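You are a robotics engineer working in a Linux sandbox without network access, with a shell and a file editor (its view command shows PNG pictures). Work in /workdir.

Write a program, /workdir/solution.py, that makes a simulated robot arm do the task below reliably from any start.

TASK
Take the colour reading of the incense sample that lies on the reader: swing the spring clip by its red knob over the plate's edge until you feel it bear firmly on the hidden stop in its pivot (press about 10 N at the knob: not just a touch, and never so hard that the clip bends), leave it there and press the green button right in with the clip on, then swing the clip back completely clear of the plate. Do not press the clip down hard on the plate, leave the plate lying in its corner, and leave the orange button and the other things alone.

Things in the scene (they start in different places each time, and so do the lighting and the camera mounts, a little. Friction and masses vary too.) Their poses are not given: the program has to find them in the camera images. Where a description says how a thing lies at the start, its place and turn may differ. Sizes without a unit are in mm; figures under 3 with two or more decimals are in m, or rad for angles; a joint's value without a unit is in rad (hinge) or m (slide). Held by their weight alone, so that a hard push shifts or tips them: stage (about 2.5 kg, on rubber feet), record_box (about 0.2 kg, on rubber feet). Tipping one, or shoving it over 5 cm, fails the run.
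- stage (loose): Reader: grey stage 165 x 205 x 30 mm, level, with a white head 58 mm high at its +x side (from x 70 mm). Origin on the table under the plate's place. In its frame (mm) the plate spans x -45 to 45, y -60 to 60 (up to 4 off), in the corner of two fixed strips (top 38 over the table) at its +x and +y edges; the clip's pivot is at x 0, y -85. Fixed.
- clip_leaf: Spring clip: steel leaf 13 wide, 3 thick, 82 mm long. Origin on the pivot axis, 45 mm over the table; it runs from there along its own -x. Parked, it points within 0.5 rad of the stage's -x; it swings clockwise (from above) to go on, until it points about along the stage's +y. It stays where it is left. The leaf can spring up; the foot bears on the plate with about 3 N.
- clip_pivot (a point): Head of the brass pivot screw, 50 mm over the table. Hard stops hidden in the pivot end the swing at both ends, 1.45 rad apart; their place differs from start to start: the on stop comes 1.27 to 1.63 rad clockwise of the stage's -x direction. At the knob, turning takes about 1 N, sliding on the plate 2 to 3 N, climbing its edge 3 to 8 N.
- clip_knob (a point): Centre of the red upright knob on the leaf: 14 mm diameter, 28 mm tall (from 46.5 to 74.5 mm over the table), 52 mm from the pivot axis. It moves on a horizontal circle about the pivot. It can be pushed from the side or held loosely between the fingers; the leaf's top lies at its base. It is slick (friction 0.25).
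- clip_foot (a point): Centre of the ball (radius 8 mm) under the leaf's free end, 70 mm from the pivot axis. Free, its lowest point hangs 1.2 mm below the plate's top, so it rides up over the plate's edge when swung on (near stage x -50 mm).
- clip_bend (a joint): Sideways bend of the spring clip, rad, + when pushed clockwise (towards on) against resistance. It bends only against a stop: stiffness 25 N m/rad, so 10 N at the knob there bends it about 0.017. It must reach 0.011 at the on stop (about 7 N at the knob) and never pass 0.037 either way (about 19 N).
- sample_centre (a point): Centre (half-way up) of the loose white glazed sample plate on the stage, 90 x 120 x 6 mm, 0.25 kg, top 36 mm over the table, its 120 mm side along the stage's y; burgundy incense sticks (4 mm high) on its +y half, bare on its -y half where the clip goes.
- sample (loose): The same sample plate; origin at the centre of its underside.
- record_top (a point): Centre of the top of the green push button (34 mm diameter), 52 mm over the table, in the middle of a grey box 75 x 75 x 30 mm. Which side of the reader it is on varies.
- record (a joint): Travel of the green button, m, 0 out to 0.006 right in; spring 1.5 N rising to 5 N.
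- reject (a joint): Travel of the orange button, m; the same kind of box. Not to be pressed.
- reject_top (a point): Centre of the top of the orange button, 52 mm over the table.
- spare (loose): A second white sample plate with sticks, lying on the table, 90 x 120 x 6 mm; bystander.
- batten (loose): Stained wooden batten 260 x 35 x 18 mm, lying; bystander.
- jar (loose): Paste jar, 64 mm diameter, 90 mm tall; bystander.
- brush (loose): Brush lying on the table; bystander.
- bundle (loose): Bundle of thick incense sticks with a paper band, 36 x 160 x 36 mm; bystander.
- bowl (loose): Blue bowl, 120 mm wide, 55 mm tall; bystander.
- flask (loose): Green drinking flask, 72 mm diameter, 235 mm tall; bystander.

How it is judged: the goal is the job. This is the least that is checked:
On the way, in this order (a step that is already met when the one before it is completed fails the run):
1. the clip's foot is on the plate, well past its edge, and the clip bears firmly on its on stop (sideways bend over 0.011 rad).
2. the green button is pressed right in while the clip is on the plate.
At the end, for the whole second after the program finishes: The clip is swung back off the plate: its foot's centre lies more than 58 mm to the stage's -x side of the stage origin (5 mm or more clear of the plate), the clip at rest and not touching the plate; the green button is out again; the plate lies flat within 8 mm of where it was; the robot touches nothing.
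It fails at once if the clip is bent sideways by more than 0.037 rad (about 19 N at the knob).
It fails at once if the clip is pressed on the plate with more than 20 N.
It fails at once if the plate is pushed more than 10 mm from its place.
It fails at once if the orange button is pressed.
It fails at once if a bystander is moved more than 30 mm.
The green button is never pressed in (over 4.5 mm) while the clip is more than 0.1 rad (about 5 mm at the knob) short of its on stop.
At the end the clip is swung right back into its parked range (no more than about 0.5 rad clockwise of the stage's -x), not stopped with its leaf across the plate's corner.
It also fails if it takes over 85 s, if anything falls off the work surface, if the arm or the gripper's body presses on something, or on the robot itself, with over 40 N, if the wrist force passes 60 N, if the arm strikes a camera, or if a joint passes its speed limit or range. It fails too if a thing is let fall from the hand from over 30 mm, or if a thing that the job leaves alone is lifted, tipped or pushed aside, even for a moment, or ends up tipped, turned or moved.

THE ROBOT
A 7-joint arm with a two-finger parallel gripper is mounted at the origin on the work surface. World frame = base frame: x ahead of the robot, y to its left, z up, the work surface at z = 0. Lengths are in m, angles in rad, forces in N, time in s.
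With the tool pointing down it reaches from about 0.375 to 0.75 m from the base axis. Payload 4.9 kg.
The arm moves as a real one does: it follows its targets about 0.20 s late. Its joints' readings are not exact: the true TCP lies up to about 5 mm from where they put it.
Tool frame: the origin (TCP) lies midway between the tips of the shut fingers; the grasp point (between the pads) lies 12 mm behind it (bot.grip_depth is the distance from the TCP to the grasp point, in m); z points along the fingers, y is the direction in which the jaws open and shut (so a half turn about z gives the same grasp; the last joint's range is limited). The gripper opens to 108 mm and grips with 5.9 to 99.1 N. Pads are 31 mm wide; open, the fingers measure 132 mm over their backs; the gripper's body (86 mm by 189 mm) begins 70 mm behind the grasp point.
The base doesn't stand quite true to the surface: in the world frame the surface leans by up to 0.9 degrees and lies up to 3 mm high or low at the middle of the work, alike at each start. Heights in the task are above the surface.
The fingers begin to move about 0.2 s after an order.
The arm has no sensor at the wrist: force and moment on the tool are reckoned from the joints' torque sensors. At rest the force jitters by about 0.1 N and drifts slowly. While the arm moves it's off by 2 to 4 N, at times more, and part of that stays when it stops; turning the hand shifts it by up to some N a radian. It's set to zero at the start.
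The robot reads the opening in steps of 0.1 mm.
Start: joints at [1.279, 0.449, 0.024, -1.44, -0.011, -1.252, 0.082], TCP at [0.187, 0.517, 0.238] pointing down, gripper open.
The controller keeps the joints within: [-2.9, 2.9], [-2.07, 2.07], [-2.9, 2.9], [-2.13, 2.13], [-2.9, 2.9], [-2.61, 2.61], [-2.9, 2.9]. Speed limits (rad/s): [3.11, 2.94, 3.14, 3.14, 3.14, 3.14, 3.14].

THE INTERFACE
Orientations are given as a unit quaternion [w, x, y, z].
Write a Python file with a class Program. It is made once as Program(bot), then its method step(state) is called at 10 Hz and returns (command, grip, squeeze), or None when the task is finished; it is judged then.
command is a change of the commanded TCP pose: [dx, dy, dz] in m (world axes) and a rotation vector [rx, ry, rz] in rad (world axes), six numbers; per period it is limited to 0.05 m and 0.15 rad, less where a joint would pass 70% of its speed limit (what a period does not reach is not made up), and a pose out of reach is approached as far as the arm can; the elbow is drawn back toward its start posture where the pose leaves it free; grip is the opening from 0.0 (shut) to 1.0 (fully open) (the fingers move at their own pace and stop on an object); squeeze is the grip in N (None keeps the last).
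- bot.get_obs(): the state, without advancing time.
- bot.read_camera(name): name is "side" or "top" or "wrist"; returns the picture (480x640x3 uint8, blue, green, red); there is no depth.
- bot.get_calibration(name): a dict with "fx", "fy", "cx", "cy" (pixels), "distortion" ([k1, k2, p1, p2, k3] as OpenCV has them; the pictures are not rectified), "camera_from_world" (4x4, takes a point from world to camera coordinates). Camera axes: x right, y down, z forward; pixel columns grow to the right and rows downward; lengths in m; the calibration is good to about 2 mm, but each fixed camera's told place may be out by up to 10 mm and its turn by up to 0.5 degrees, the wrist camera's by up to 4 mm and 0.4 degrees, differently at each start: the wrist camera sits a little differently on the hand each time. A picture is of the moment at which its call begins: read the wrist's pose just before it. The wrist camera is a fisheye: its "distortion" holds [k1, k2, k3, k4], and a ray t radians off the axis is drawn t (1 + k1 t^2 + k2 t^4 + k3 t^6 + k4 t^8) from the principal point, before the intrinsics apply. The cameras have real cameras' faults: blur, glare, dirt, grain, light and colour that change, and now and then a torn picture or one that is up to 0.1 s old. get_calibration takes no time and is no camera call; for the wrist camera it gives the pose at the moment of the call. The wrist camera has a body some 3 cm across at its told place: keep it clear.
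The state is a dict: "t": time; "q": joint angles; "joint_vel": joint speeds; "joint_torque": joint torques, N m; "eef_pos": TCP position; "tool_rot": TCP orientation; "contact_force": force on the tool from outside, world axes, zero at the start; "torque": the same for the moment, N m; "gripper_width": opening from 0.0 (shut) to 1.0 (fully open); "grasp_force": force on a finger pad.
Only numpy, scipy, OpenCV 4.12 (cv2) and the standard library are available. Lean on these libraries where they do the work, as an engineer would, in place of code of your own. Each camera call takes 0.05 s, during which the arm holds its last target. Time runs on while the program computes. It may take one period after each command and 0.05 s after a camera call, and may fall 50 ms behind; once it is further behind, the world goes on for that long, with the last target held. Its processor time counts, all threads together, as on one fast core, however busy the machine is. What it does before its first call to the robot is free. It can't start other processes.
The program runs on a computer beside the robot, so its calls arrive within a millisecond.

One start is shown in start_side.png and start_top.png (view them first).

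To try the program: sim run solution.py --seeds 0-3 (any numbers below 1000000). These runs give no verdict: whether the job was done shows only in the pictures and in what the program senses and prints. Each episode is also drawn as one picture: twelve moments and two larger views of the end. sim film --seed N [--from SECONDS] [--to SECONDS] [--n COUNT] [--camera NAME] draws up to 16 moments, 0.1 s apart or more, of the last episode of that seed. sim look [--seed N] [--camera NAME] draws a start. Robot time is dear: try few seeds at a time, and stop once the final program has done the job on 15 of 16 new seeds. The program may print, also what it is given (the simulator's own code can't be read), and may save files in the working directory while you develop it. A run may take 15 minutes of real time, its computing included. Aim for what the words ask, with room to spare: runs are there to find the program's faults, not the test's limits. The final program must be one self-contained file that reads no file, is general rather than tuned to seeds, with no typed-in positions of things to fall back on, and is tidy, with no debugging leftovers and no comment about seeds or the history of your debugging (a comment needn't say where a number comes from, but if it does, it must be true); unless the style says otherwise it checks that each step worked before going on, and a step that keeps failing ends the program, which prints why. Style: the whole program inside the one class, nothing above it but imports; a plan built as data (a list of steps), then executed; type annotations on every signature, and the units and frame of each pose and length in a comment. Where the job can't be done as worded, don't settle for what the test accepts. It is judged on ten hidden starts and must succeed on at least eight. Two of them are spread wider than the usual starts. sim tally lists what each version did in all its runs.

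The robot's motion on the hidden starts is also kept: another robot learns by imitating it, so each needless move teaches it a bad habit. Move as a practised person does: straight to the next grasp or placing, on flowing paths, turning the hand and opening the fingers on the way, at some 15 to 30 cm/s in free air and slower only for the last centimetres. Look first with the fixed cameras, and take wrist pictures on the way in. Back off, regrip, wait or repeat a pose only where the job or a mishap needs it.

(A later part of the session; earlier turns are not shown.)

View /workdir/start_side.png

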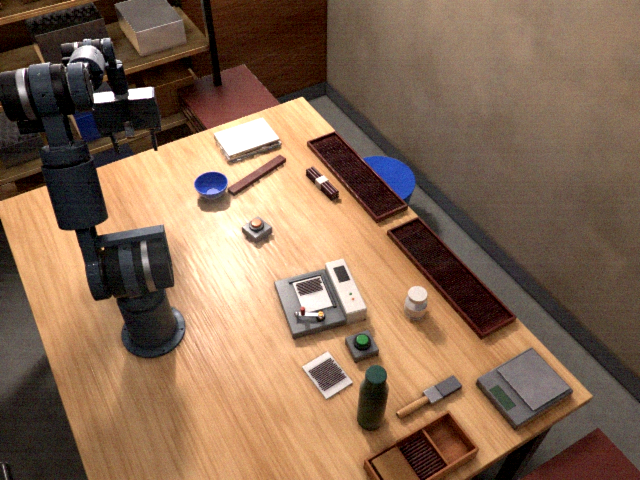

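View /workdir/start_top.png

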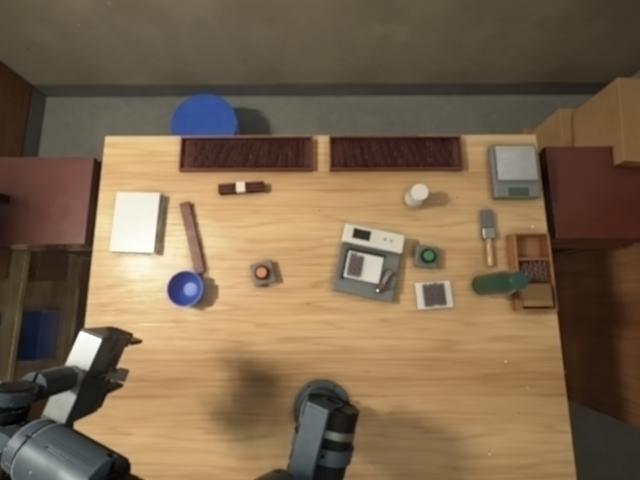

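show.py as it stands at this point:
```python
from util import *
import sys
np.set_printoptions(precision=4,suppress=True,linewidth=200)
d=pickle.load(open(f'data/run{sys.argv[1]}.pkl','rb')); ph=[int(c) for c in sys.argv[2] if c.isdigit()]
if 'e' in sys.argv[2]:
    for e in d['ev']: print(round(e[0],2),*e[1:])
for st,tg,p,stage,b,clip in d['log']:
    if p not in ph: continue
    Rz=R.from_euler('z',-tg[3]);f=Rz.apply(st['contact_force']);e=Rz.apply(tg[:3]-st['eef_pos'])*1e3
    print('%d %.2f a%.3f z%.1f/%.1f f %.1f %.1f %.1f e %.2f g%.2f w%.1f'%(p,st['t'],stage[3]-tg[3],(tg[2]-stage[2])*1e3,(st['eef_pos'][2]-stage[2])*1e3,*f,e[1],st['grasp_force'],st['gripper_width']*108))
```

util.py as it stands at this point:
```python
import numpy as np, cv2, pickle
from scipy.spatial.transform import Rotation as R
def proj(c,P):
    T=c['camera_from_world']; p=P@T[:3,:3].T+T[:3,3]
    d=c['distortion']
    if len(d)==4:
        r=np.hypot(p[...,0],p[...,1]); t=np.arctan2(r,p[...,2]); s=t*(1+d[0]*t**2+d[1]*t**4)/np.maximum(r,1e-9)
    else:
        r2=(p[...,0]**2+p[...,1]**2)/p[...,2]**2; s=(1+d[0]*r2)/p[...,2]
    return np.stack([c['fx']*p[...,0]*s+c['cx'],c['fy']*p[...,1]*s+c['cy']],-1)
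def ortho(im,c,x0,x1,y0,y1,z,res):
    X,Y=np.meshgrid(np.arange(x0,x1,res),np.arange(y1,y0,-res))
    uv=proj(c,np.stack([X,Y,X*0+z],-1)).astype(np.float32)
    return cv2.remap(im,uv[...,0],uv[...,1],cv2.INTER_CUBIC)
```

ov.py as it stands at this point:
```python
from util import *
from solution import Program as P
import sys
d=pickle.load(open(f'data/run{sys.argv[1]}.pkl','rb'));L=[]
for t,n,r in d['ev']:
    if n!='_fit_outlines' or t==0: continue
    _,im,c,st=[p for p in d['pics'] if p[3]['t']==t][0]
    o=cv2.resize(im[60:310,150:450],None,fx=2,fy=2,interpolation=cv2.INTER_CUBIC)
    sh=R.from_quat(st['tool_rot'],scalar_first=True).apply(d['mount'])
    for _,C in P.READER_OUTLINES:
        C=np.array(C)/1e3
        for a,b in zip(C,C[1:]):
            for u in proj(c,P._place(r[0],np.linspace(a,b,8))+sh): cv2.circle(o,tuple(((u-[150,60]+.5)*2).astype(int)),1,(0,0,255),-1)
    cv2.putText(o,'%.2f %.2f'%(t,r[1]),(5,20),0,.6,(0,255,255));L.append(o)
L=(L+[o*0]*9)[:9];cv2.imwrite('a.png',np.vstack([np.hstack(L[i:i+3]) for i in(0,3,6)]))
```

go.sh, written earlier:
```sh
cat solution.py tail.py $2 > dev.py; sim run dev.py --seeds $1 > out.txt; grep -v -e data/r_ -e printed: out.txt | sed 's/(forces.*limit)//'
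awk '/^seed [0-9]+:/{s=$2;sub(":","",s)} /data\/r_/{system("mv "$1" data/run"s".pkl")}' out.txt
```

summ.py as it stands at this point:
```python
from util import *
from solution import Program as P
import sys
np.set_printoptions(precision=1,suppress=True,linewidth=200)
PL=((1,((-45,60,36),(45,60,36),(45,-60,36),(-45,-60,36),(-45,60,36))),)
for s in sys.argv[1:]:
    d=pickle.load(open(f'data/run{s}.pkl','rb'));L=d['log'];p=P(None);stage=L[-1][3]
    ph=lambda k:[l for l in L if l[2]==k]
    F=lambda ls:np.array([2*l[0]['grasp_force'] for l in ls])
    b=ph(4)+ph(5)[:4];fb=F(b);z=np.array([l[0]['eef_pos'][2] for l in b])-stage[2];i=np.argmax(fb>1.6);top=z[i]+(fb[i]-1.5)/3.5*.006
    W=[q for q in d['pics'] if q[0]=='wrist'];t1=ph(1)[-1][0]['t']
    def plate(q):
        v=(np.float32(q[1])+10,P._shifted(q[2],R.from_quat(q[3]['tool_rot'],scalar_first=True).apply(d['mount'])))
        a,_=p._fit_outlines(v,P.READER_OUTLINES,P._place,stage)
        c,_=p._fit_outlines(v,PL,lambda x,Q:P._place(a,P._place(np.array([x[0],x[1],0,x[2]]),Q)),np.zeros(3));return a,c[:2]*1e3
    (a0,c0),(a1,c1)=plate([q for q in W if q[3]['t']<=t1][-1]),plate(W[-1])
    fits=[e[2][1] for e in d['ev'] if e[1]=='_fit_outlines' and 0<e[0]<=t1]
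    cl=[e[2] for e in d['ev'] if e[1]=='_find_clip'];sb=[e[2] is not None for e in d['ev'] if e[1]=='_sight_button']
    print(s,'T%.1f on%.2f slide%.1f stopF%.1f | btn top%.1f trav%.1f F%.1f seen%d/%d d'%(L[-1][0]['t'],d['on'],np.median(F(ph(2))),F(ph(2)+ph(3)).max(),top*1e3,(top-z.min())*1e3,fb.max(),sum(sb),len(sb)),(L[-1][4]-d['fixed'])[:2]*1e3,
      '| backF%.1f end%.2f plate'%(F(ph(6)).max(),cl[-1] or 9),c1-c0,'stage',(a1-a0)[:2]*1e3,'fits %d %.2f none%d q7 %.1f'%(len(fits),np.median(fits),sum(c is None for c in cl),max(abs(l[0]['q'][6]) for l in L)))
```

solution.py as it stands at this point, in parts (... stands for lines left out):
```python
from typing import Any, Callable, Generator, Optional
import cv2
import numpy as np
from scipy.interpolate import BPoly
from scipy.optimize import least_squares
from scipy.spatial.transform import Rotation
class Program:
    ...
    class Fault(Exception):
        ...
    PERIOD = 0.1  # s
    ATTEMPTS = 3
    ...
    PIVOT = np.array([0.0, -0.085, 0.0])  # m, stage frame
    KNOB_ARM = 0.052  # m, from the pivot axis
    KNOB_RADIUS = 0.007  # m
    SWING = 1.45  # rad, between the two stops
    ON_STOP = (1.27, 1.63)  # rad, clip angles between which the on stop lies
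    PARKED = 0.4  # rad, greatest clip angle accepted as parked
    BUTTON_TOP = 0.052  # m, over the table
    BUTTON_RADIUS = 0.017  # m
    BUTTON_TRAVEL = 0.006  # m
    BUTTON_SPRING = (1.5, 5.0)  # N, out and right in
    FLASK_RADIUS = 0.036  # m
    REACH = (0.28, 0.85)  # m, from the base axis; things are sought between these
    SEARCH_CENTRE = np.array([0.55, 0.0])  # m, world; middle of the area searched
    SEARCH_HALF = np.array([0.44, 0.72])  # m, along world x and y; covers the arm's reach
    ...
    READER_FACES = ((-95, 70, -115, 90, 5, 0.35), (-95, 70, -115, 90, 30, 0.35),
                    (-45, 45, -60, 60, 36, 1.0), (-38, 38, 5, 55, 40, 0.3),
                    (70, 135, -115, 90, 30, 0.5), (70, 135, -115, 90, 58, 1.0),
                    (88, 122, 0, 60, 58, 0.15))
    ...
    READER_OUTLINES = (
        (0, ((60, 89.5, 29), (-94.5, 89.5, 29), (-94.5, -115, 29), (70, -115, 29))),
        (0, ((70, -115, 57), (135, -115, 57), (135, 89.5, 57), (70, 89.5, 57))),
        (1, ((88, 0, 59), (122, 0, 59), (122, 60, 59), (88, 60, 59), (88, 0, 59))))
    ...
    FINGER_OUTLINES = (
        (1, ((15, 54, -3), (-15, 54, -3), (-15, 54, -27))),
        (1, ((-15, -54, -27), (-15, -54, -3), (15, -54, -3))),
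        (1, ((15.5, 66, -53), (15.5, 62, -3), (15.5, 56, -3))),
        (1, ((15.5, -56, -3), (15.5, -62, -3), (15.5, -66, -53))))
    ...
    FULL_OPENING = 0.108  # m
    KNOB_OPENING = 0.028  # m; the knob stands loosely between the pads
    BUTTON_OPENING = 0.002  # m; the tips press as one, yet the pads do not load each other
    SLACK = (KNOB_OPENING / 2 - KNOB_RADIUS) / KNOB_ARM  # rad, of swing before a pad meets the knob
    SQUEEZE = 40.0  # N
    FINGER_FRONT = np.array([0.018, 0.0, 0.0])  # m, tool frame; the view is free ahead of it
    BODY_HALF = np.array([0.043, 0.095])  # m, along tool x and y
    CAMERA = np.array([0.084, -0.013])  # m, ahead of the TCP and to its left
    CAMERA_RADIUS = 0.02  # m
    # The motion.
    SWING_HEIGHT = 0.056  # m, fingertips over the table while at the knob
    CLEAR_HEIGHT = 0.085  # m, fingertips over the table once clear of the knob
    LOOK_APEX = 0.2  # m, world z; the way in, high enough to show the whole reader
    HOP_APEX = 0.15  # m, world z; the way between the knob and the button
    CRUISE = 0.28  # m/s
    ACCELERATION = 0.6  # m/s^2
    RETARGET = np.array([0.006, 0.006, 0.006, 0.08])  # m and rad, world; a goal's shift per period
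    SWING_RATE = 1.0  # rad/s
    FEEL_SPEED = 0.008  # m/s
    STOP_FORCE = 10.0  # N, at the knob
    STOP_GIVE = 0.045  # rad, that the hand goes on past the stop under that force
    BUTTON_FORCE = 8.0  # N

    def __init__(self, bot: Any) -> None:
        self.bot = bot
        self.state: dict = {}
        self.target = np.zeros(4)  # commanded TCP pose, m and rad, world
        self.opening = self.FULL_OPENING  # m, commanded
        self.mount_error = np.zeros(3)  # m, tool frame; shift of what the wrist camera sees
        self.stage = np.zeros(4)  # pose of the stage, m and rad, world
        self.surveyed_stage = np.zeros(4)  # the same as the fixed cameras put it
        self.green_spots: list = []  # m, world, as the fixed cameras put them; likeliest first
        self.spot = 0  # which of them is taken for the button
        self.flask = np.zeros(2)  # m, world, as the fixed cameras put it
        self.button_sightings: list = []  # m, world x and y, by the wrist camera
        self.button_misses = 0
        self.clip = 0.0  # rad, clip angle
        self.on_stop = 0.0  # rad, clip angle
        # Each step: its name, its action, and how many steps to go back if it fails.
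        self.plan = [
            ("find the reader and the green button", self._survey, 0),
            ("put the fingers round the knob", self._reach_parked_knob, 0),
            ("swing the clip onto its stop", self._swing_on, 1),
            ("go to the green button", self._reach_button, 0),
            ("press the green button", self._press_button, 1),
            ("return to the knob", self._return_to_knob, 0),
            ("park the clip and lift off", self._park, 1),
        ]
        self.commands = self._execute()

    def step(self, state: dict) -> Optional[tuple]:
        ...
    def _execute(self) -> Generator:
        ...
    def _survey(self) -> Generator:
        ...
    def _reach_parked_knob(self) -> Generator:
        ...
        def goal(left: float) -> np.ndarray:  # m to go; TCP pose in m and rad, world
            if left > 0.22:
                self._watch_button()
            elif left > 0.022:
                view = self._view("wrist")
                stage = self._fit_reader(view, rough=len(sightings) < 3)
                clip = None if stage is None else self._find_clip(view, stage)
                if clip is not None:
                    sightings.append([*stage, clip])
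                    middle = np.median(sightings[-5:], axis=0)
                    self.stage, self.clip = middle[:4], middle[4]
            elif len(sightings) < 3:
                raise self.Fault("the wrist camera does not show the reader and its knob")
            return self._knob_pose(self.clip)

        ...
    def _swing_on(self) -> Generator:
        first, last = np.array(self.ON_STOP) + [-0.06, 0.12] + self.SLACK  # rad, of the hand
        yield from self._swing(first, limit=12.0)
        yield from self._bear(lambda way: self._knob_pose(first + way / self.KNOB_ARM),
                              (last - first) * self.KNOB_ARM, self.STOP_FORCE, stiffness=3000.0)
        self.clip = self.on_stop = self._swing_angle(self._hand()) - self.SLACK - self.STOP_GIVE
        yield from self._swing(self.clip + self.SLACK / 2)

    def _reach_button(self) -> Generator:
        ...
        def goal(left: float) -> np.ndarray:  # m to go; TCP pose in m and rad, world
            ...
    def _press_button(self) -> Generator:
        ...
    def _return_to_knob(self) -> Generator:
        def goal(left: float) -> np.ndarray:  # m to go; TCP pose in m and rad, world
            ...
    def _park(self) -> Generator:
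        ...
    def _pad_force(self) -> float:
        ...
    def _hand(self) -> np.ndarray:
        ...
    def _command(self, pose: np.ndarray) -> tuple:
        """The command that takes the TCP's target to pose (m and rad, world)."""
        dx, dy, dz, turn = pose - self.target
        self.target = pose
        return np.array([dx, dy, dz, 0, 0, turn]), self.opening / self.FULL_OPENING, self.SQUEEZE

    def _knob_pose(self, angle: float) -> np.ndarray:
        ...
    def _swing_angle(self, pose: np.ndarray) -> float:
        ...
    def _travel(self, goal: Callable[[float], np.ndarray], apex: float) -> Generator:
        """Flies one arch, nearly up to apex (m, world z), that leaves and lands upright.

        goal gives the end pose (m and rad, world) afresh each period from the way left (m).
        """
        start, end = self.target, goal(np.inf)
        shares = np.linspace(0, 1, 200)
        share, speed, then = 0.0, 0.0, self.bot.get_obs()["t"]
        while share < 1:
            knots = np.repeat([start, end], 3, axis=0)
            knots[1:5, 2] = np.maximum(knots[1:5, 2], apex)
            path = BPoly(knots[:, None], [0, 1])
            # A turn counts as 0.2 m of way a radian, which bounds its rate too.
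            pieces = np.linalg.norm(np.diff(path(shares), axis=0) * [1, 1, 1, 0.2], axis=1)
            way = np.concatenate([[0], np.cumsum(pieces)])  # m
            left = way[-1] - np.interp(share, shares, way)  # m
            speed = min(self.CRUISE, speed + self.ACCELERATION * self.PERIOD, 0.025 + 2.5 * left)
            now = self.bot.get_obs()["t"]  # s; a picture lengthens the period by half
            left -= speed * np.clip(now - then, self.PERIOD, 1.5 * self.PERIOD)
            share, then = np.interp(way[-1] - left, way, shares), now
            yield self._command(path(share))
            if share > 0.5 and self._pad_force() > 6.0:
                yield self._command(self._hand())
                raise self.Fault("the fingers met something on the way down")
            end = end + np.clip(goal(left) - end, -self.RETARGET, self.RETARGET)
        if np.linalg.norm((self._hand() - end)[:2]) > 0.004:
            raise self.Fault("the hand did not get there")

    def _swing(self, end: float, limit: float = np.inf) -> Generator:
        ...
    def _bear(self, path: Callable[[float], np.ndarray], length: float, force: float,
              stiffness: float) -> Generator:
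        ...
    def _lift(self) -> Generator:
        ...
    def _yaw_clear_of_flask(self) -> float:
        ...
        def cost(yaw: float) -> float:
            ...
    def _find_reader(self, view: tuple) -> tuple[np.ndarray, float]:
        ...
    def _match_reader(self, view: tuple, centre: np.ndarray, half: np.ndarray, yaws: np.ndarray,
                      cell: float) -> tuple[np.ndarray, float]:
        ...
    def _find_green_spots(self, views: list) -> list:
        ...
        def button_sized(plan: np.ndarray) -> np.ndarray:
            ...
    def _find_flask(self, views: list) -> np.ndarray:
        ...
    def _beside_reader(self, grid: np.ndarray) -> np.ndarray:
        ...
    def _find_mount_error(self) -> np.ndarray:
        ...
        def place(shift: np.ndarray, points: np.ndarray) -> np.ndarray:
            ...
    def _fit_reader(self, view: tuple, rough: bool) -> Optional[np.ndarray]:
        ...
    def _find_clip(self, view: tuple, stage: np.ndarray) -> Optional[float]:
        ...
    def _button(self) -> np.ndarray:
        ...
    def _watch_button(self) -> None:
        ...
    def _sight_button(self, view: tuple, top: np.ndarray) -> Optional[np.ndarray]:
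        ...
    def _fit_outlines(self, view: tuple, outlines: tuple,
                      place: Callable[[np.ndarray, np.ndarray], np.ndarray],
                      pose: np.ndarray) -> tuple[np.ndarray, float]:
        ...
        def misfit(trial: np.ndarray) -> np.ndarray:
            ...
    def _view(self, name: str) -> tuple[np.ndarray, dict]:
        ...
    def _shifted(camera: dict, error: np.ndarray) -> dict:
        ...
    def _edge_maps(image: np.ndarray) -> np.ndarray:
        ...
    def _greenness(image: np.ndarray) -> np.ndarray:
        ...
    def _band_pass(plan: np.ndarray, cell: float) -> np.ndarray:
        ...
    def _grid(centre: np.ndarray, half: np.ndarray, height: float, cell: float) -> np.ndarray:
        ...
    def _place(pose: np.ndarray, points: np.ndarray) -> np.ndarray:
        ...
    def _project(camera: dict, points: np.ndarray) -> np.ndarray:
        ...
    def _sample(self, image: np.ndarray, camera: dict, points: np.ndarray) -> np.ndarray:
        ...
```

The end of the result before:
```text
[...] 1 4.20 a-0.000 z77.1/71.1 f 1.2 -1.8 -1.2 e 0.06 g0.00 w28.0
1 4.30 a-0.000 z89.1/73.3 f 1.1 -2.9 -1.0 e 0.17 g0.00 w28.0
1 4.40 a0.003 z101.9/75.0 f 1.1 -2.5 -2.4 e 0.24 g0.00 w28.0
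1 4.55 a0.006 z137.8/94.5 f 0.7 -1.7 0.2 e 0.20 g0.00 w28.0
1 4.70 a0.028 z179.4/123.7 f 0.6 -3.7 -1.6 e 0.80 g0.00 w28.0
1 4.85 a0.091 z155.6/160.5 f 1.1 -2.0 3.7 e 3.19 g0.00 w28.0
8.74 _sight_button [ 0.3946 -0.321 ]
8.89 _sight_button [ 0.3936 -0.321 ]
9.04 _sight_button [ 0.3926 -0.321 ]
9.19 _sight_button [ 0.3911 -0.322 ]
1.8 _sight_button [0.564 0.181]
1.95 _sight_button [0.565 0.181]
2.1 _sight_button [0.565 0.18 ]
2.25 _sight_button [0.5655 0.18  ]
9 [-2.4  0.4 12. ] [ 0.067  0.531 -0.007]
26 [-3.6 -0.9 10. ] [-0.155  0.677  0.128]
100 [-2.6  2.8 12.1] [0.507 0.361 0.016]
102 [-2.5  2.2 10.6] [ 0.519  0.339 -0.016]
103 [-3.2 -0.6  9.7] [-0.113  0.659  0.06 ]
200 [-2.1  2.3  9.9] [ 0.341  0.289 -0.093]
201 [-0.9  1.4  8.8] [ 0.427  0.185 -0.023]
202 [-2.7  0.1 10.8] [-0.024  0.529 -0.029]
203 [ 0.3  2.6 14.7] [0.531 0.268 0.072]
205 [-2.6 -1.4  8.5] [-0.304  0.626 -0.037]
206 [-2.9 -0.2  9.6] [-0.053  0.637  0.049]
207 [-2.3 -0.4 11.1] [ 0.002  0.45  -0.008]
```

```bash
cd /workdir; python3 - <<'E'
s=open('solution.py').read()
a='''            elif len(sightings) < 3:
'''
assert a in s
s=s.replace(a,'''            # One sighting lets the fingers come level with the knob, three let them land.
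            if (left < 0.08 and not sightings) or (left <= 0.022 and len(sightings) < 3):
''')
open('solution.py','w').write(s)
E
bash go.sh 300-307 | grep -v drawn; python3 summ.py $(seq 300 307)
```

```text
seed 300: ran (18.37 s, 0.17 s of it while the program computed)
  peaks : {'wrist_N': 15.94, 'joint_speed': 0.32}
seed 301: ran (17.07 s, 0.17 s of it while the program computed)
  peaks : {'wrist_N': 17.55, 'joint_speed': 0.31}
seed 302: ran (19.96 s, 0.16 s of it while the program computed)
  peaks : {'wrist_N': 11.91, 'joint_speed': 0.32}
seed 303: ran (18.27 s, 0.17 s of it while the program computed)
  peaks : {'wrist_N': 15.12, 'joint_speed': 0.32}
seed 304: ran (16.91 s, 0.11 s of it while the program computed)
  peaks : {'wrist_N': 15.04, 'joint_speed': 0.32}
seed 305: ran (16.58 s, 0.13 s of it while the program computed)
  peaks : {'wrist_N': 19.76, 'joint_speed': 0.31}
seed 306: ran (16.77 s, 0.12 s of it while the program computed)
  peaks : {'wrist_N': 13.54, 'joint_speed': 0.32}
seed 307: ran (16.64 s, 0.14 s of it while the program computed)
  peaks : {'wrist_N': 16.06, 'joint_speed': 0.31}
8 run
300 T16.9 on1.46 slide1.9 stopF10.3 | btn top51.7 trav6.0 F15.9 seen4/4 d [-3.  6.] | backF2.0 end0.08 plate [0.7 0.4] stage [ 0.5 -0. ] fits 6 0.96 none0 q7 1.6
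301 T15.6 on1.30 slide1.8 stopF10.4 | btn top54.4 trav6.0 F16.7 seen4/4 d [-1. -1.] | backF2.0 end-0.05 plate [0.3 2.4] stage [-1.5  2.2] fits 6 0.98 none0 q7 1.1
302 T18.5 on1.60 slide2.1 stopF11.1 | btn top48.6 trav5.9 F11.8 seen4/4 d [2.  4.8] | backF2.1 end0.22 plate [2.6 1.6] stage [0.2 0.3] fits 6 0.90 none0 q7 2.4
303 T16.8 on1.34 slide1.9 stopF10.5 | btn top51.7 trav6.0 F14.6 seen4/4 d [ 5.6 -0.7] | backF2.0 end-0.03 plate [0.6 0.4] stage [ 0.3 -0.1] fits 6 1.00 none0 q7 2.2
304 T15.5 on1.40 slide2.2 stopF10.4 | btn top55.3 trav6.0 F14.5 seen4/4 d [2. 3.] | backF2.1 end0.03 plate [0.8 0.4] stage [0.4 0.3] fits 6 0.90 none0 q7 1.4
305 T15.1 on1.33 slide1.8 stopF10.1 | btn top52.1 trav6.1 F19.4 seen4/4 d [0.5 1. ] | backF2.0 end-0.01 plate [1.5 1. ] stage [0.2 0.5] fits 5 0.98 none0 q7 1.4
306 T15.3 on1.30 slide2.1 stopF10.4 | btn top53.9 trav6.0 F13.8 seen4/4 d [4. 3.] | backF2.1 end-0.04 plate [ 0.6 -0.2] stage [-0.2  0.8] fits 5 0.92 none0 q7 1.0
307 T15.2 on1.37 slide1.9 stopF10.2 | btn top54.3 trav6.0 F15.8 seen4/4 d [5. 1.] | backF2.1 end0.03 plate [0.7 0.4] stage [0.3 0.2] fits 6 0.99 none0 q7 1.3
```

```bash
cd /workdir; bash go.sh 308-314 | grep -v drawn; python3 summ.py $(seq 308 314); sim run solution.py --seeds 315; python3 show.py 301 e | grep outl | tail -5; python3 - <<'E'
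from util import *
L=[]
for s in range(300,315):
    d=pickle.load(open(f'data/run{s}.pkl','rb'));o=cv2.resize(d['pics'][-2][1][80:300,150:370],None,fx=1.6,fy=1.6);cv2.putText(o,str(s),(5,20),0,.6,(0,0,255),2);L.append(o)
cv2.imwrite('a.png',np.vstack([np.hstack(L[i:i+5]) for i in(0,5,10)]))
E
grep -n -i -E 'seed|dbg|debug|open\(' solution.py
```

View /workdir/a.png

```text
seed 308: ran (19.79 s, 0.19 s of it while the program computed)
  peaks : {'wrist_N': 14.61, 'joint_speed': 0.32}
seed 309: stopped at 11.92 s: the force at the wrist passed 60 N (11.92 s, 0.17 s of it while the program computed)
  peaks : {'wrist_N': 62.17, 'joint_speed': 0.42}
    Attempt 1 to swing the clip onto its stop failed: no stop is felt.
seed 310: ran (17.17 s, 0.17 s of it while the program computed)
  peaks : {'wrist_N': 16.28, 'joint_speed': 0.31}
seed 311: ran (16.82 s, 0.17 s of it while the program computed)
  peaks : {'wrist_N': 16.9, 'joint_speed': 0.32}
seed 312: ran (19.42 s, 0.17 s of it while the program computed)
  peaks : {'wrist_N': 12.28, 'joint_speed': 0.31}
seed 313: ran (17.02 s, 0.12 s of it while the program computed)
  peaks : {'wrist_N': 19.44, 'joint_speed': 0.32}
seed 314: ran (18.4 s, 0.1 s of it while the program computed)
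  peaks : {'wrist_N': 16.54, 'joint_speed': 0.32}
7 run
308 T18.3 on1.56 slide2.2 stopF10.8 | btn top50.5 trav6.0 F14.0 seen4/4 d [ 6.8 -0.6] | backF2.1 end0.20 plate [1.9 1.2] stage [0.2 0.6] fits 6 0.90 none0 q7 2.1
seed 315: ran (17.66 s, 0.16 s of it while the program computed)
  peaks (forces smoothed over 0.04 s; joint_speed as a share of its limit): {'wrist_N': 18.53, 'joint_speed': 0.32}
seed 315 drawn, picture: /workdir/pics/film_85_315.png
1 run
2.92 _fit_outlines (array([0.5178, 0.0304, 0.0017, 0.2387]), 1.0)
3.07 _fit_outlines (array([0.5179, 0.0302, 0.0016, 0.236 ]), 1.0)
3.22 _fit_outlines (array([0.5177, 0.0305, 0.0018, 0.2374]), 0.98)
3.37 _fit_outlines (array([0.5192, 0.0287, 0.0015, 0.2685]), 0.81)
15.62 _fit_outlines (array([0.5178, 0.0309, 0.0038, 0.253 ]), 0.98)
Traceback (most recent call last):
  File "/workdir/summ.py", line 7, in <module>
    d=pickle.load(open(f'data/run{s}.pkl','rb'));L=d['log'];p=P(None);stage=L[-1][3]
                  ~~~~^^^^^^^^^^^^^^^^^^^^^^^^^
FileNotFoundError: [Errno 2] No such file or directory: 'data/run309.pkl'
Traceback (most recent call last):
  File "<stdin>", line 4, in <module>
FileNotFoundError: [Errno 2] No such file or directory: 'data/run309.pkl'
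```

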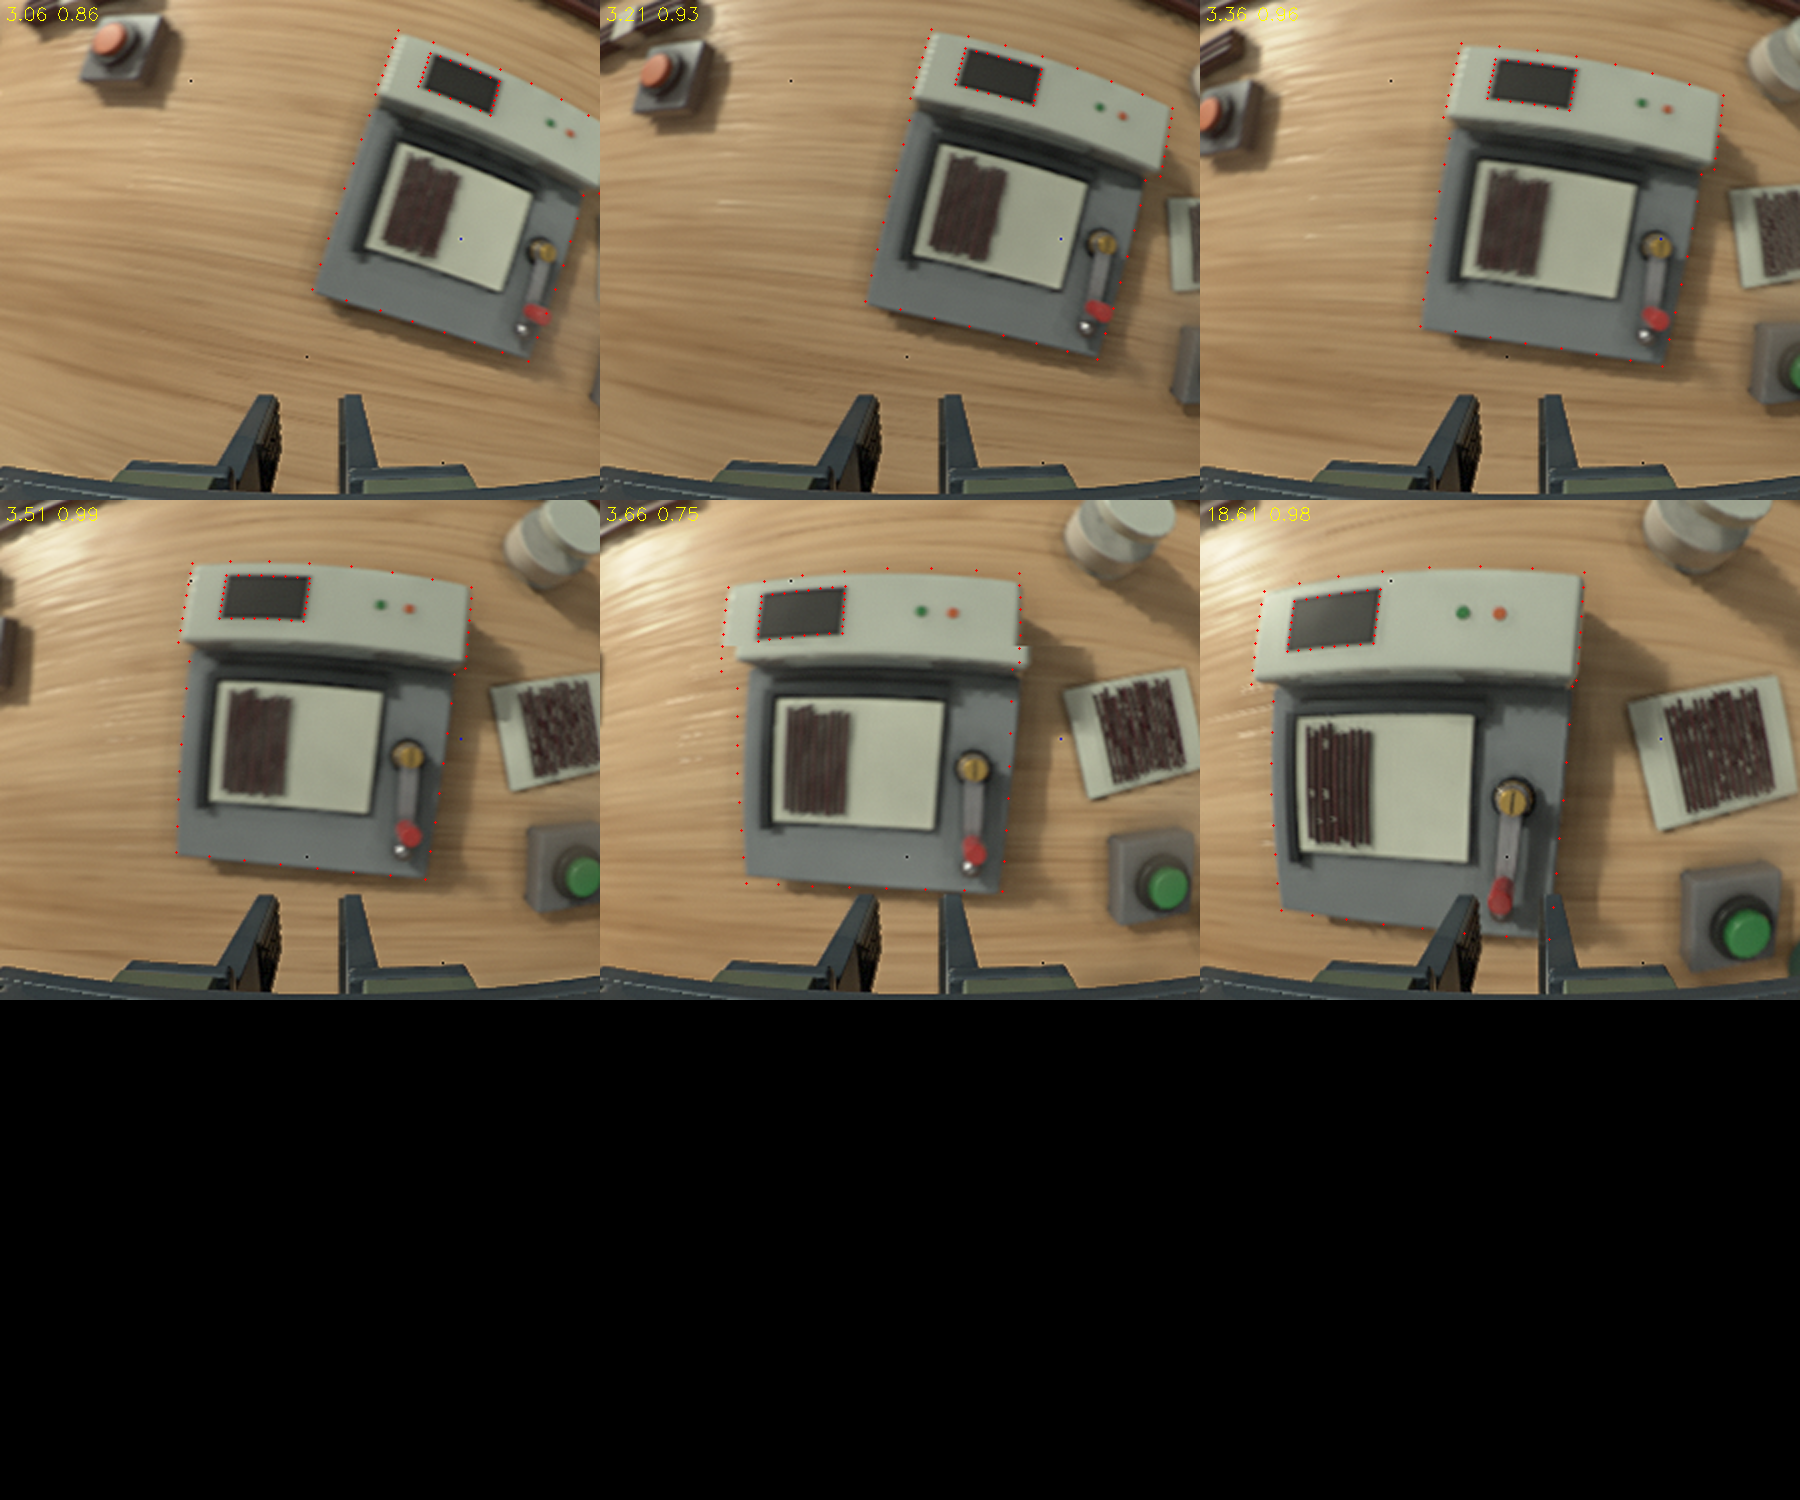

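```bash
cd /workdir; python3 summ.py $(seq 310 314); cat > inj.py <<'E'

_L = Program
class Program(_L):
    def step(s,st):
        if st['t']>11.5: s.commands=iter(())
        return super().step(st)
E
bash go.sh 309 inj.py; python3 show.py 309 e | grep -v match; python3 show.py 309 2 | awk 'NR%2==0'; python3 ov.py 309
```

View /workdir/a.png

```text
310 T15.7 on1.43 slide2.1 stopF10.3 | btn top51.1 trav6.0 F15.0 seen4/4 d [ 2.7 -0.4] | backF2.1 end0.07 plate [1.7 1.9] stage [-2.4  1.8] fits 6 0.99 none0 q7 2.0
311 T15.4 on1.35 slide2.0 stopF10.1 | btn top52.9 trav6.0 F16.2 seen4/4 d [0.5 2. ] | backF2.1 end0.02 plate [2.8 1.1] stage [0.3 0.5] fits 5 0.92 none0 q7 1.1
312 T18.0 on1.61 slide2.0 stopF10.4 | btn top50.1 trav5.9 F11.9 seen4/4 d [0.9 2.9] | backF2.0 end0.25 plate [2.3 0.6] stage [-0.5  1.2] fits 5 0.99 none0 q7 2.4
313 T15.6 on1.30 slide1.9 stopF10.5 | btn top52.2 trav6.0 F19.3 seen4/4 d [5.2 0. ] | backF2.0 end-0.05 plate [0.5 0.2] stage [0.5 0.1] fits 6 0.96 none0 q7 2.0
314 T16.9 on1.60 slide2.1 stopF11.2 | btn top51.5 trav6.0 F16.5 seen4/4 d [1.5 4. ] | backF2.1 end0.23 plate [2.6 1.4] stage [0.2 0.5] fits 6 0.97 none0 q7 1.6
seed 309: ran (13.02 s, 0.17 s of it while the program computed)
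  peaks : {'wrist_N': 11.85, 'joint_speed': 0.42}
    Attempt 1 to swing the clip onto its stop failed: no stop is felt.
seed 309 drawn, picture: /workdir/pics/film_86_309.png
1 run
0.0 _find_green_spots [array([ 0.498, -0.392,  0.052]), array([ 0.734, -0.288,  0.052]), array([0.69 , 0.048, 0.052])]
0.0 _find_flask [ 0.342 -0.512]
0.0 _fit_outlines (array([ 0.0031, -0.0007,  0.0008]), 1.0)
0.0 _fit_outlines (array([ 0.0031, -0.0007,  0.0008]), 1.0)
0.0 _fit_outlines (array([ 0.0031, -0.0007,  0.0008]), 1.0)
2.92 _fit_outlines (array([ 0.5655, -0.0351,  0.0041,  0.0466]), 0.9)
2.92 _find_clip 0.24000000000000088
3.07 _fit_outlines (array([ 0.5657, -0.035 ,  0.0034,  0.048 ]), 1.0)
3.07 _find_clip 0.23000000000000087
3.22 _fit_outlines (array([ 0.566 , -0.0351,  0.0033,  0.0471]), 1.0)
3.22 _find_clip 0.24000000000000082
3.37 _fit_outlines (array([ 0.5679, -0.0384,  0.0023,  0.0807]), 0.81)
3.37 _find_clip 0.22500000000000087
3.52 _fit_outlines (array([ 0.566 , -0.0344,  0.0039,  0.048 ]), 0.98)
3.52 _find_clip 0.24500000000000088
10.87 _fit_outlines (array([ 0.5666, -0.0322,  0.0046,  0.0639]), 0.84)
10.87 _find_clip 1.610000000000002
11.02 _fit_outlines (array([ 0.5663, -0.0326,  0.0046,  0.0629]), 0.87)
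11.02 _find_clip 1.615000000000002
11.17 _fit_outlines (array([ 0.5661, -0.0328,  0.0043,  0.0618]), 0.98)
11.17 _find_clip 1.610000000000002
11.32 _fit_outlines (array([ 0.5657, -0.0331,  0.0044,  0.0621]), 0.99)
11.32 _find_clip 1.610000000000002
11.47 _fit_outlines (array([ 0.5659, -0.0332,  0.0041,  0.0615]), 0.94)
11.47 _find_clip 1.610000000000002
2 4.17 a0.275 z56.0/60.4 f 0.2 2.6 0.2 e 1.54 g0.00 w28.0
2 4.37 a0.445 z56.0/56.9 f 2.0 2.6 1.7 e 7.97 g0.00 w28.0
2 4.57 a0.645 z56.0/56.3 f 0.2 1.3 1.1 e 10.29 g0.71 w28.0
2 4.77 a0.845 z56.0/56.2 f -1.1 0.9 2.3 e 10.77 g0.80 w28.0
2 4.97 a1.045 z56.0/56.1 f -0.5 1.3 0.0 e 10.78 g0.81 w28.0
2 5.17 a1.240 z56.0/56.1 f -0.1 1.2 1.5 e 10.73 g1.55 w28.0
2 5.37 a1.332 z56.0/55.8 f -1.1 1.9 1.4 e 6.52 g1.29 w28.0
2 5.57 a1.360 z56.0/55.7 f -0.6 1.3 1.8 e 3.12 g1.07 w28.0
2 5.77 a1.391 z56.0/55.3 f -0.1 2.7 -1.7 e 2.66 g0.82 w28.0
2 5.97 a1.422 z56.0/55.7 f -1.9 1.1 -1.7 e 2.03 g0.94 w28.0
2 6.17 a1.452 z56.0/55.9 f -2.1 2.1 -1.4 e 1.74 g1.00 w28.0
2 6.37 a1.483 z56.0/56.0 f -2.9 1.2 -0.9 e 1.58 g1.03 w28.0
2 6.57 a1.514 z56.0/56.0 f -2.2 2.2 -0.9 e 1.54 g1.04 w28.0
2 6.77 a1.545 z56.0/56.0 f -2.7 1.1 -1.5 e 1.51 g1.05 w28.0
2 6.97 a1.575 z56.0/56.0 f -2.2 2.1 0.6 e 1.45 g1.06 w28.0
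2 7.17 a1.606 z56.0/56.0 f -1.6 1.5 1.9 e 1.30 g1.06 w28.0
2 7.37 a1.637 z56.0/56.0 f -1.0 2.6 0.1 e 1.30 g1.04 w28.0
2 7.57 a1.668 z56.0/56.0 f -2.1 1.3 0.3 e 1.43 g1.07 w28.0
2 7.77 a1.698 z56.0/56.0 f -1.6 1.2 0.7 e 1.45 g1.07 w28.0
2 7.97 a1.729 z56.0/56.0 f -2.9 2.8 0.9 e 1.47 g1.06 w28.0
2 8.17 a1.760 z56.0/56.0 f -1.4 2.1 -0.3 e 1.48 g1.07 w28.0
2 8.37 a1.791 z56.0/56.0 f -3.9 1.9 0.2 e 1.50 g1.05 w28.0
2 8.57 a1.822 z56.0/56.1 f -3.0 1.4 0.3 e 1.44 g1.03 w28.0
2 8.77 a1.852 z56.0/56.1 f -2.8 -2.6 -1.4 e 2.14 g2.48 w28.0
2 8.97 a1.876 z56.0/56.2 f -0.8 -4.5 -1.2 e 2.53 g3.78 w28.1
2 9.17 a1.881 z56.0/55.8 f -1.8 -7.9 4.1 e 2.53 g5.04 w28.1
2 9.37 a1.881 z56.0/55.8 f -1.0 -8.5 3.4 e 2.09 g5.22 w28.1
```

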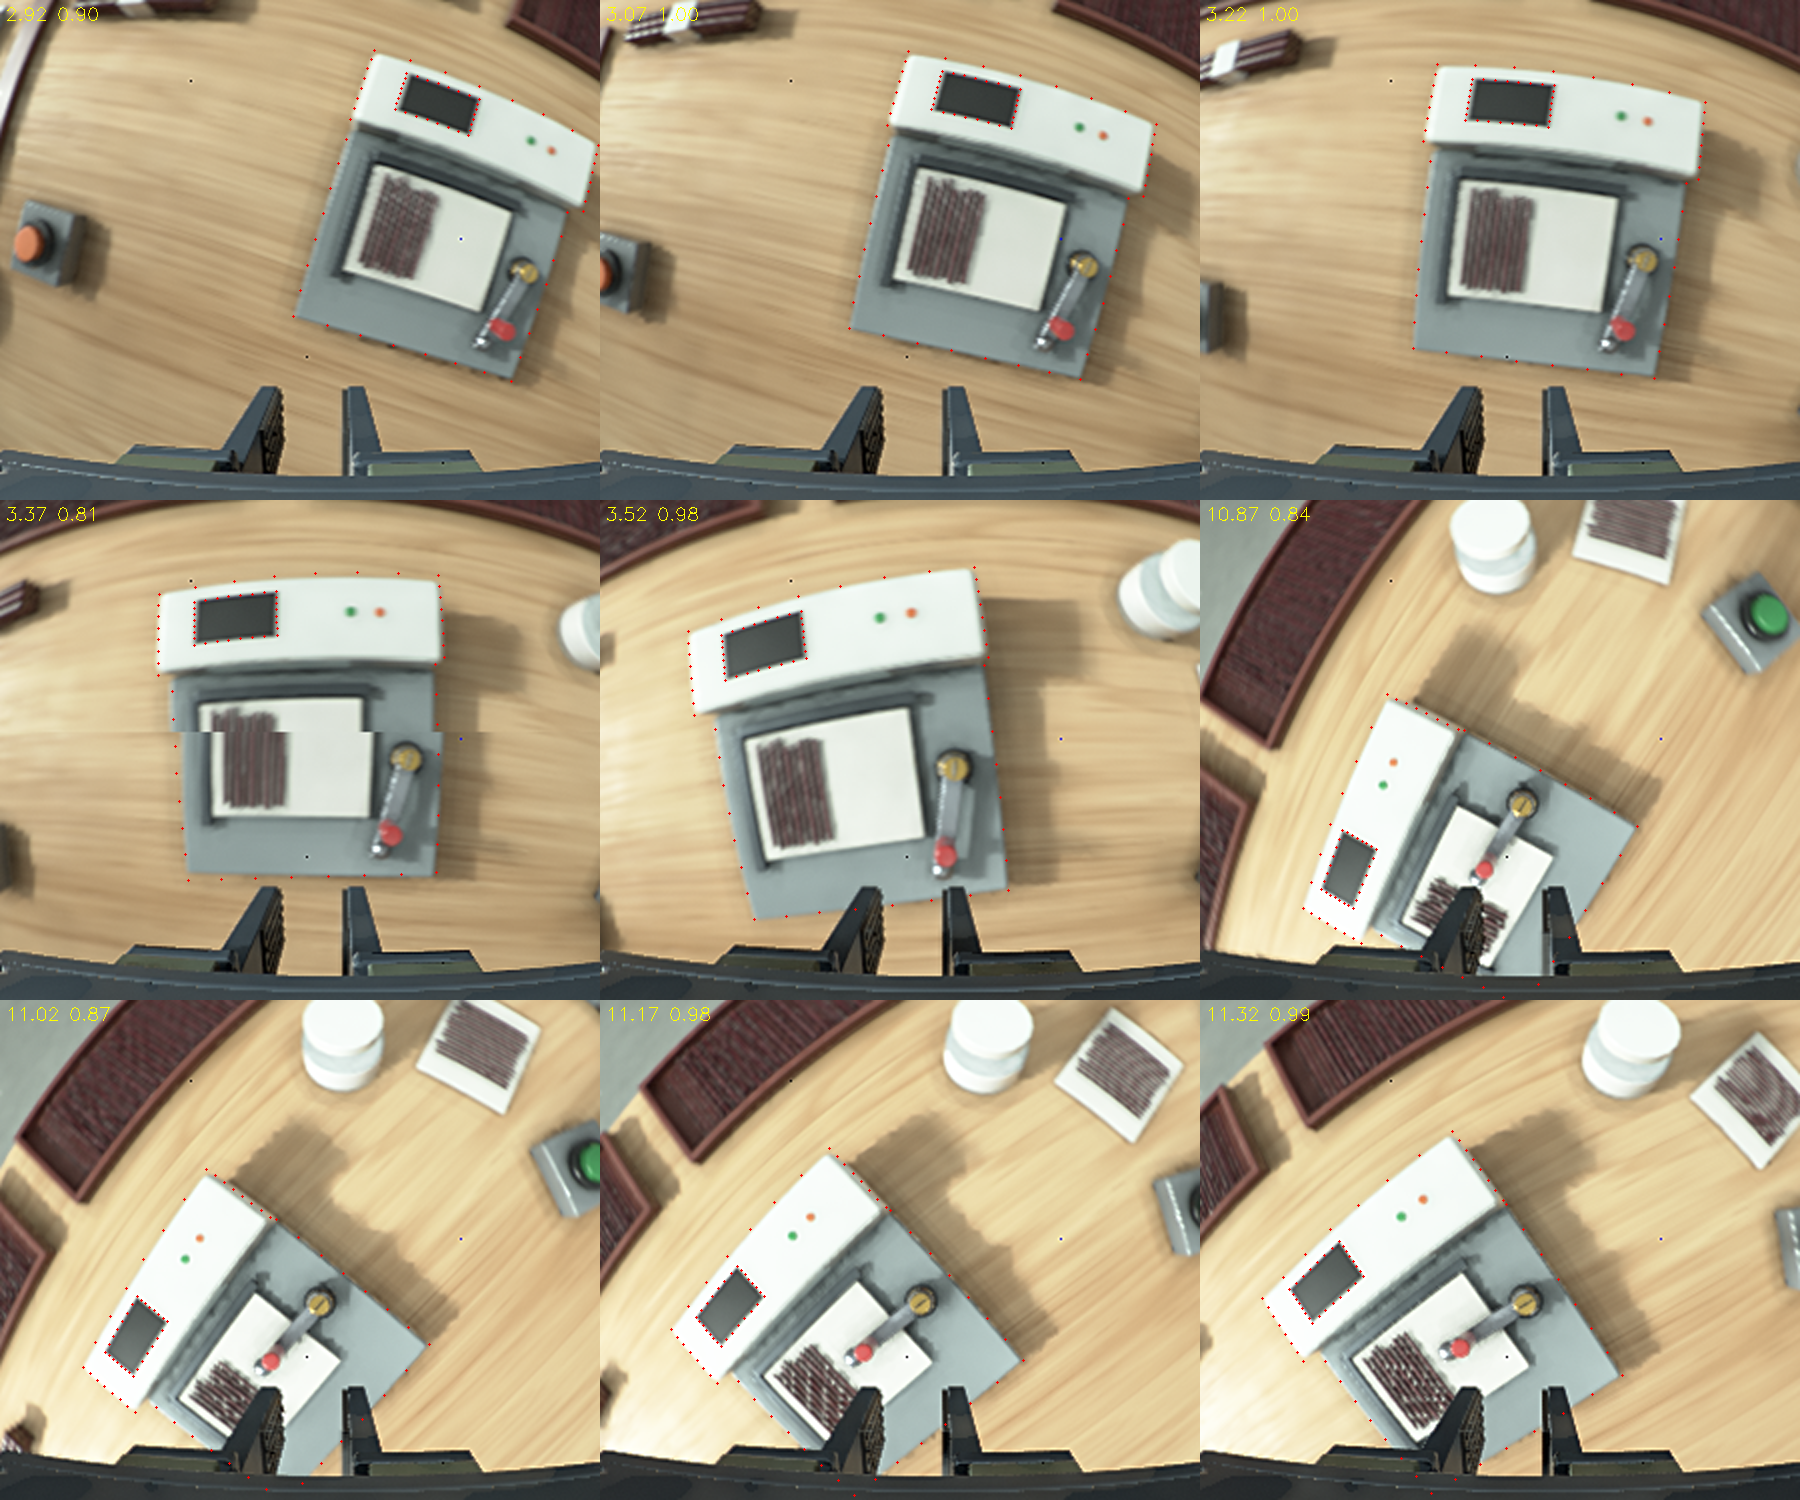

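```bash
cd /workdir; cat > edit.py <<'E'
s=open('solution.py').read()
def rep(a,b):
    global s
    assert a in s,a; s=s.replace(a,b)
i=s.index("        first, last = np.array(self.ON_STOP)");j=s.index("        yield from self._swing(self.clip + self.SLACK / 2)")
s=s[:i]+'''        first = max(self.ON_STOP[0] - 0.06 + self.SLACK, self.clip)  # rad, the hand's clip angle
        last = self.ON_STOP[1] + 0.3 + self.SLACK  # rad, likewise; allows for lag and give
        yield from self._swing(first, limit=12.0)
        try:
            yield from self._bear(lambda way: self._knob_pose(first + way / self.KNOB_ARM),
                                  (last - first) * self.KNOB_ARM, self.STOP_FORCE, stiffness=3000.0)
        finally:
            self.clip = self._swing_angle(self._hand()) - self.SLACK - self.STOP_GIVE
        self.on_stop = self.clip
'''+s[j:]
rep("np.array([0.006, 0.006, 0.006, 0.08])","np.array([0.012, 0.012, 0.012, 0.15])")
rep("self.clip = 0.0  # rad, clip angle","self.clip = self.PARKED / 2  # rad, clip angle; steers the approach until the knob is seen")
rep('''            end = end + np.clip(goal(left) - end, -self.RETARGET, self.RETARGET)
''','''            shift = goal(left) - end  # m and rad, world
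            if left < 0.07 and np.any(np.abs(shift) > self.RETARGET):
                raise self.Fault("the goal moved too far to land on it in this sweep")
            end = end + np.clip(shift, -self.RETARGET, self.RETARGET)
''')
rep('''        self.target = pose
''','''        turn = np.clip(turn, -self.MAX_TURN, self.MAX_TURN)
        self.target = self.target + [dx, dy, dz, turn]
''')
rep("takes the TCP's target to pose","takes the TCP's target towards pose")
rep("    SWING_RATE =","    MAX_TURN = 0.145  # rad per period; the controller would drop any excess\n    SWING_RATE =")
open('solution.py','w').write(s)
E
python3 edit.py; cat > inj.py <<'E'

_L = Program
class Program(_L):
    n=0
    def _bear(s,path,length,force,stiffness):
        s.n+=1
        yield from super()._bear(path,.006 if s.n==1 else 0 if s.n==3 else length,force,stiffness)
E
bash go.sh 309; python3 summ.py 309; bash go.sh 312 inj.py; python3 summ.py 312
```

```text
seed 309: ran (19.67 s, 0.17 s of it while the program computed)
  peaks : {'wrist_N': 16.48, 'joint_speed': 0.31}
seed 309 drawn, picture: /workdir/pics/film_87_309.png
1 run
309 T18.2 on1.67 slide2.1 stopF11.5 | btn top52.7 trav6.0 F15.1 seen4/4 d [0.  6.5] | backF2.1 end0.31 plate [1.2 0.7] stage [-0.1  0.1] fits 6 0.97 none0 q7 1.7
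seed 312: ran (24.97 s, 0.17 s of it while the program computed)
  peaks : {'wrist_N': 12.29, 'joint_speed': 0.31}
    Attempt 1 to swing the clip onto its stop failed: no stop is felt.
    Attempt 1 to press the green button failed: no stop is felt.
seed 312 drawn, picture: /workdir/pics/film_88_312.png
1 run
312 T23.5 on1.62 slide1.8 stopF10.9 | btn top51.0 trav5.8 F8.8 seen4/4 d [1.  0.8] | backF2.0 end0.28 plate [ 0.1 -0.3] stage [-0.  -0.7] fits 12 0.93 none0 q7 2.4
```

```bash
cd /workdir; bash go.sh 400-407 | grep -v drawn; for s in $(seq 400 407); do python3 summ.py $s; done
```

```text
seed 400: ran (19.21 s, 0.21 s of it while the program computed)
  peaks : {'wrist_N': 16.03, 'joint_speed': 0.32}
seed 401: ran (22.32 s, 0.22 s of it while the program computed)
  peaks : {'wrist_N': 10.95, 'joint_speed': 0.39}
    Attempt 1 to press the green button failed: no button is felt under the fingers.
    Attempt 2 to press the green button failed: no button is felt under the fingers.
    Attempt 3 to press the green button failed: no button is felt under the fingers.
    Giving up: could not press the green button.
seed 402: ran (18.8 s, 0.2 s of it while the program computed)
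  peaks : {'wrist_N': 17.15, 'joint_speed': 0.32}
seed 403: ran (16.91 s, 0.21 s of it while the program computed)
  peaks : {'wrist_N': 15.98, 'joint_speed': 0.32}
seed 404: ran (19.03 s, 0.13 s of it while the program computed)
  peaks : {'wrist_N': 16.51, 'joint_speed': 0.38}
seed 405: ran (18.57 s, 0.17 s of it while the program computed)
  peaks : {'wrist_N': 15.8, 'joint_speed': 0.32}
seed 406: ran (17.92 s, 0.22 s of it while the program computed)
  peaks : {'wrist_N': 16.98, 'joint_speed': 0.32}
seed 407: ran (16.62 s, 0.12 s of it while the program computed)
  peaks : {'wrist_N': 15.9, 'joint_speed': 0.32}
8 run
400 T17.8 on1.60 slide2.1 stopF10.6 | btn top52.1 trav6.0 F15.1 seen4/4 d [ 4.5 -5.2] | backF2.1 end0.24 plate [1.7 1.4] stage [0.6 0. ] fits 6 0.90 none0 q7 2.1
402 T17.4 on1.42 slide1.9 stopF10.4 | btn top52.5 trav6.0 F16.9 seen4/4 d [1.6 0. ] | backF2.0 end0.07 plate [0.4 0.3] stage [ 0.5 -0.2] fits 6 1.00 none0 q7 2.3
403 T15.5 on1.28 slide1.9 stopF10.4 | btn top52.5 trav6.0 F14.4 seen4/4 d [ 8.3 -1.5] | backF2.0 end-0.08 plate [1.2 0.5] stage [0.3 0.2] fits 6 0.99 none0 q7 1.7
404 T17.6 on1.32 slide2.0 stopF10.4 | btn top51.9 trav6.0 F16.0 seen4/4 d [5.4 2.3] | backF2.0 end-0.03 plate [1.8 1.1] stage [0.3 0.1] fits 6 0.98 none0 q7 2.0
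405 T17.1 on1.34 slide1.9 stopF10.2 | btn top53.3 trav6.0 F15.7 seen4/4 d [6.8 0. ] | backF2.0 end-0.01 plate [1.4 0.6] stage [0.4 0.5] fits 6 0.98 none0 q7 1.6
406 T16.5 on1.52 slide2.0 stopF10.4 | btn top53.5 trav6.1 F16.8 seen4/4 d [0. 4.] | backF2.0 end0.16 plate [-0.1  0.2] stage [0.4 0.1] fits 6 1.00 none0 q7 1.7
407 T15.2 on1.35 slide2.0 stopF10.2 | btn top54.4 trav6.0 F15.2 seen4/4 d [2. 4.] | backF2.0 end0.01 plate [2.5 1.4] stage [0.4 0.2] fits 6 0.99 none0 q7 1.4
Traceback (most recent call last):
  File "/workdir/summ.py", line 20, in <module>
    '| backF%.1f end%.2f plate'%(F(ph(6)).max(),cl[-1] or 9),c1-c0,'stage',(a1-a0)[:2]*1e3,'fits %d %.2f none%d q7 %.1f'%(len(fits),np.median(fits),sum(c is None for c in cl),max(abs(l[0]['q'][6]) for l in L)))
                                 ~~~~~~~~~~~~^^
ValueError: zero-size array to reduction operation maximum which has no identity
```

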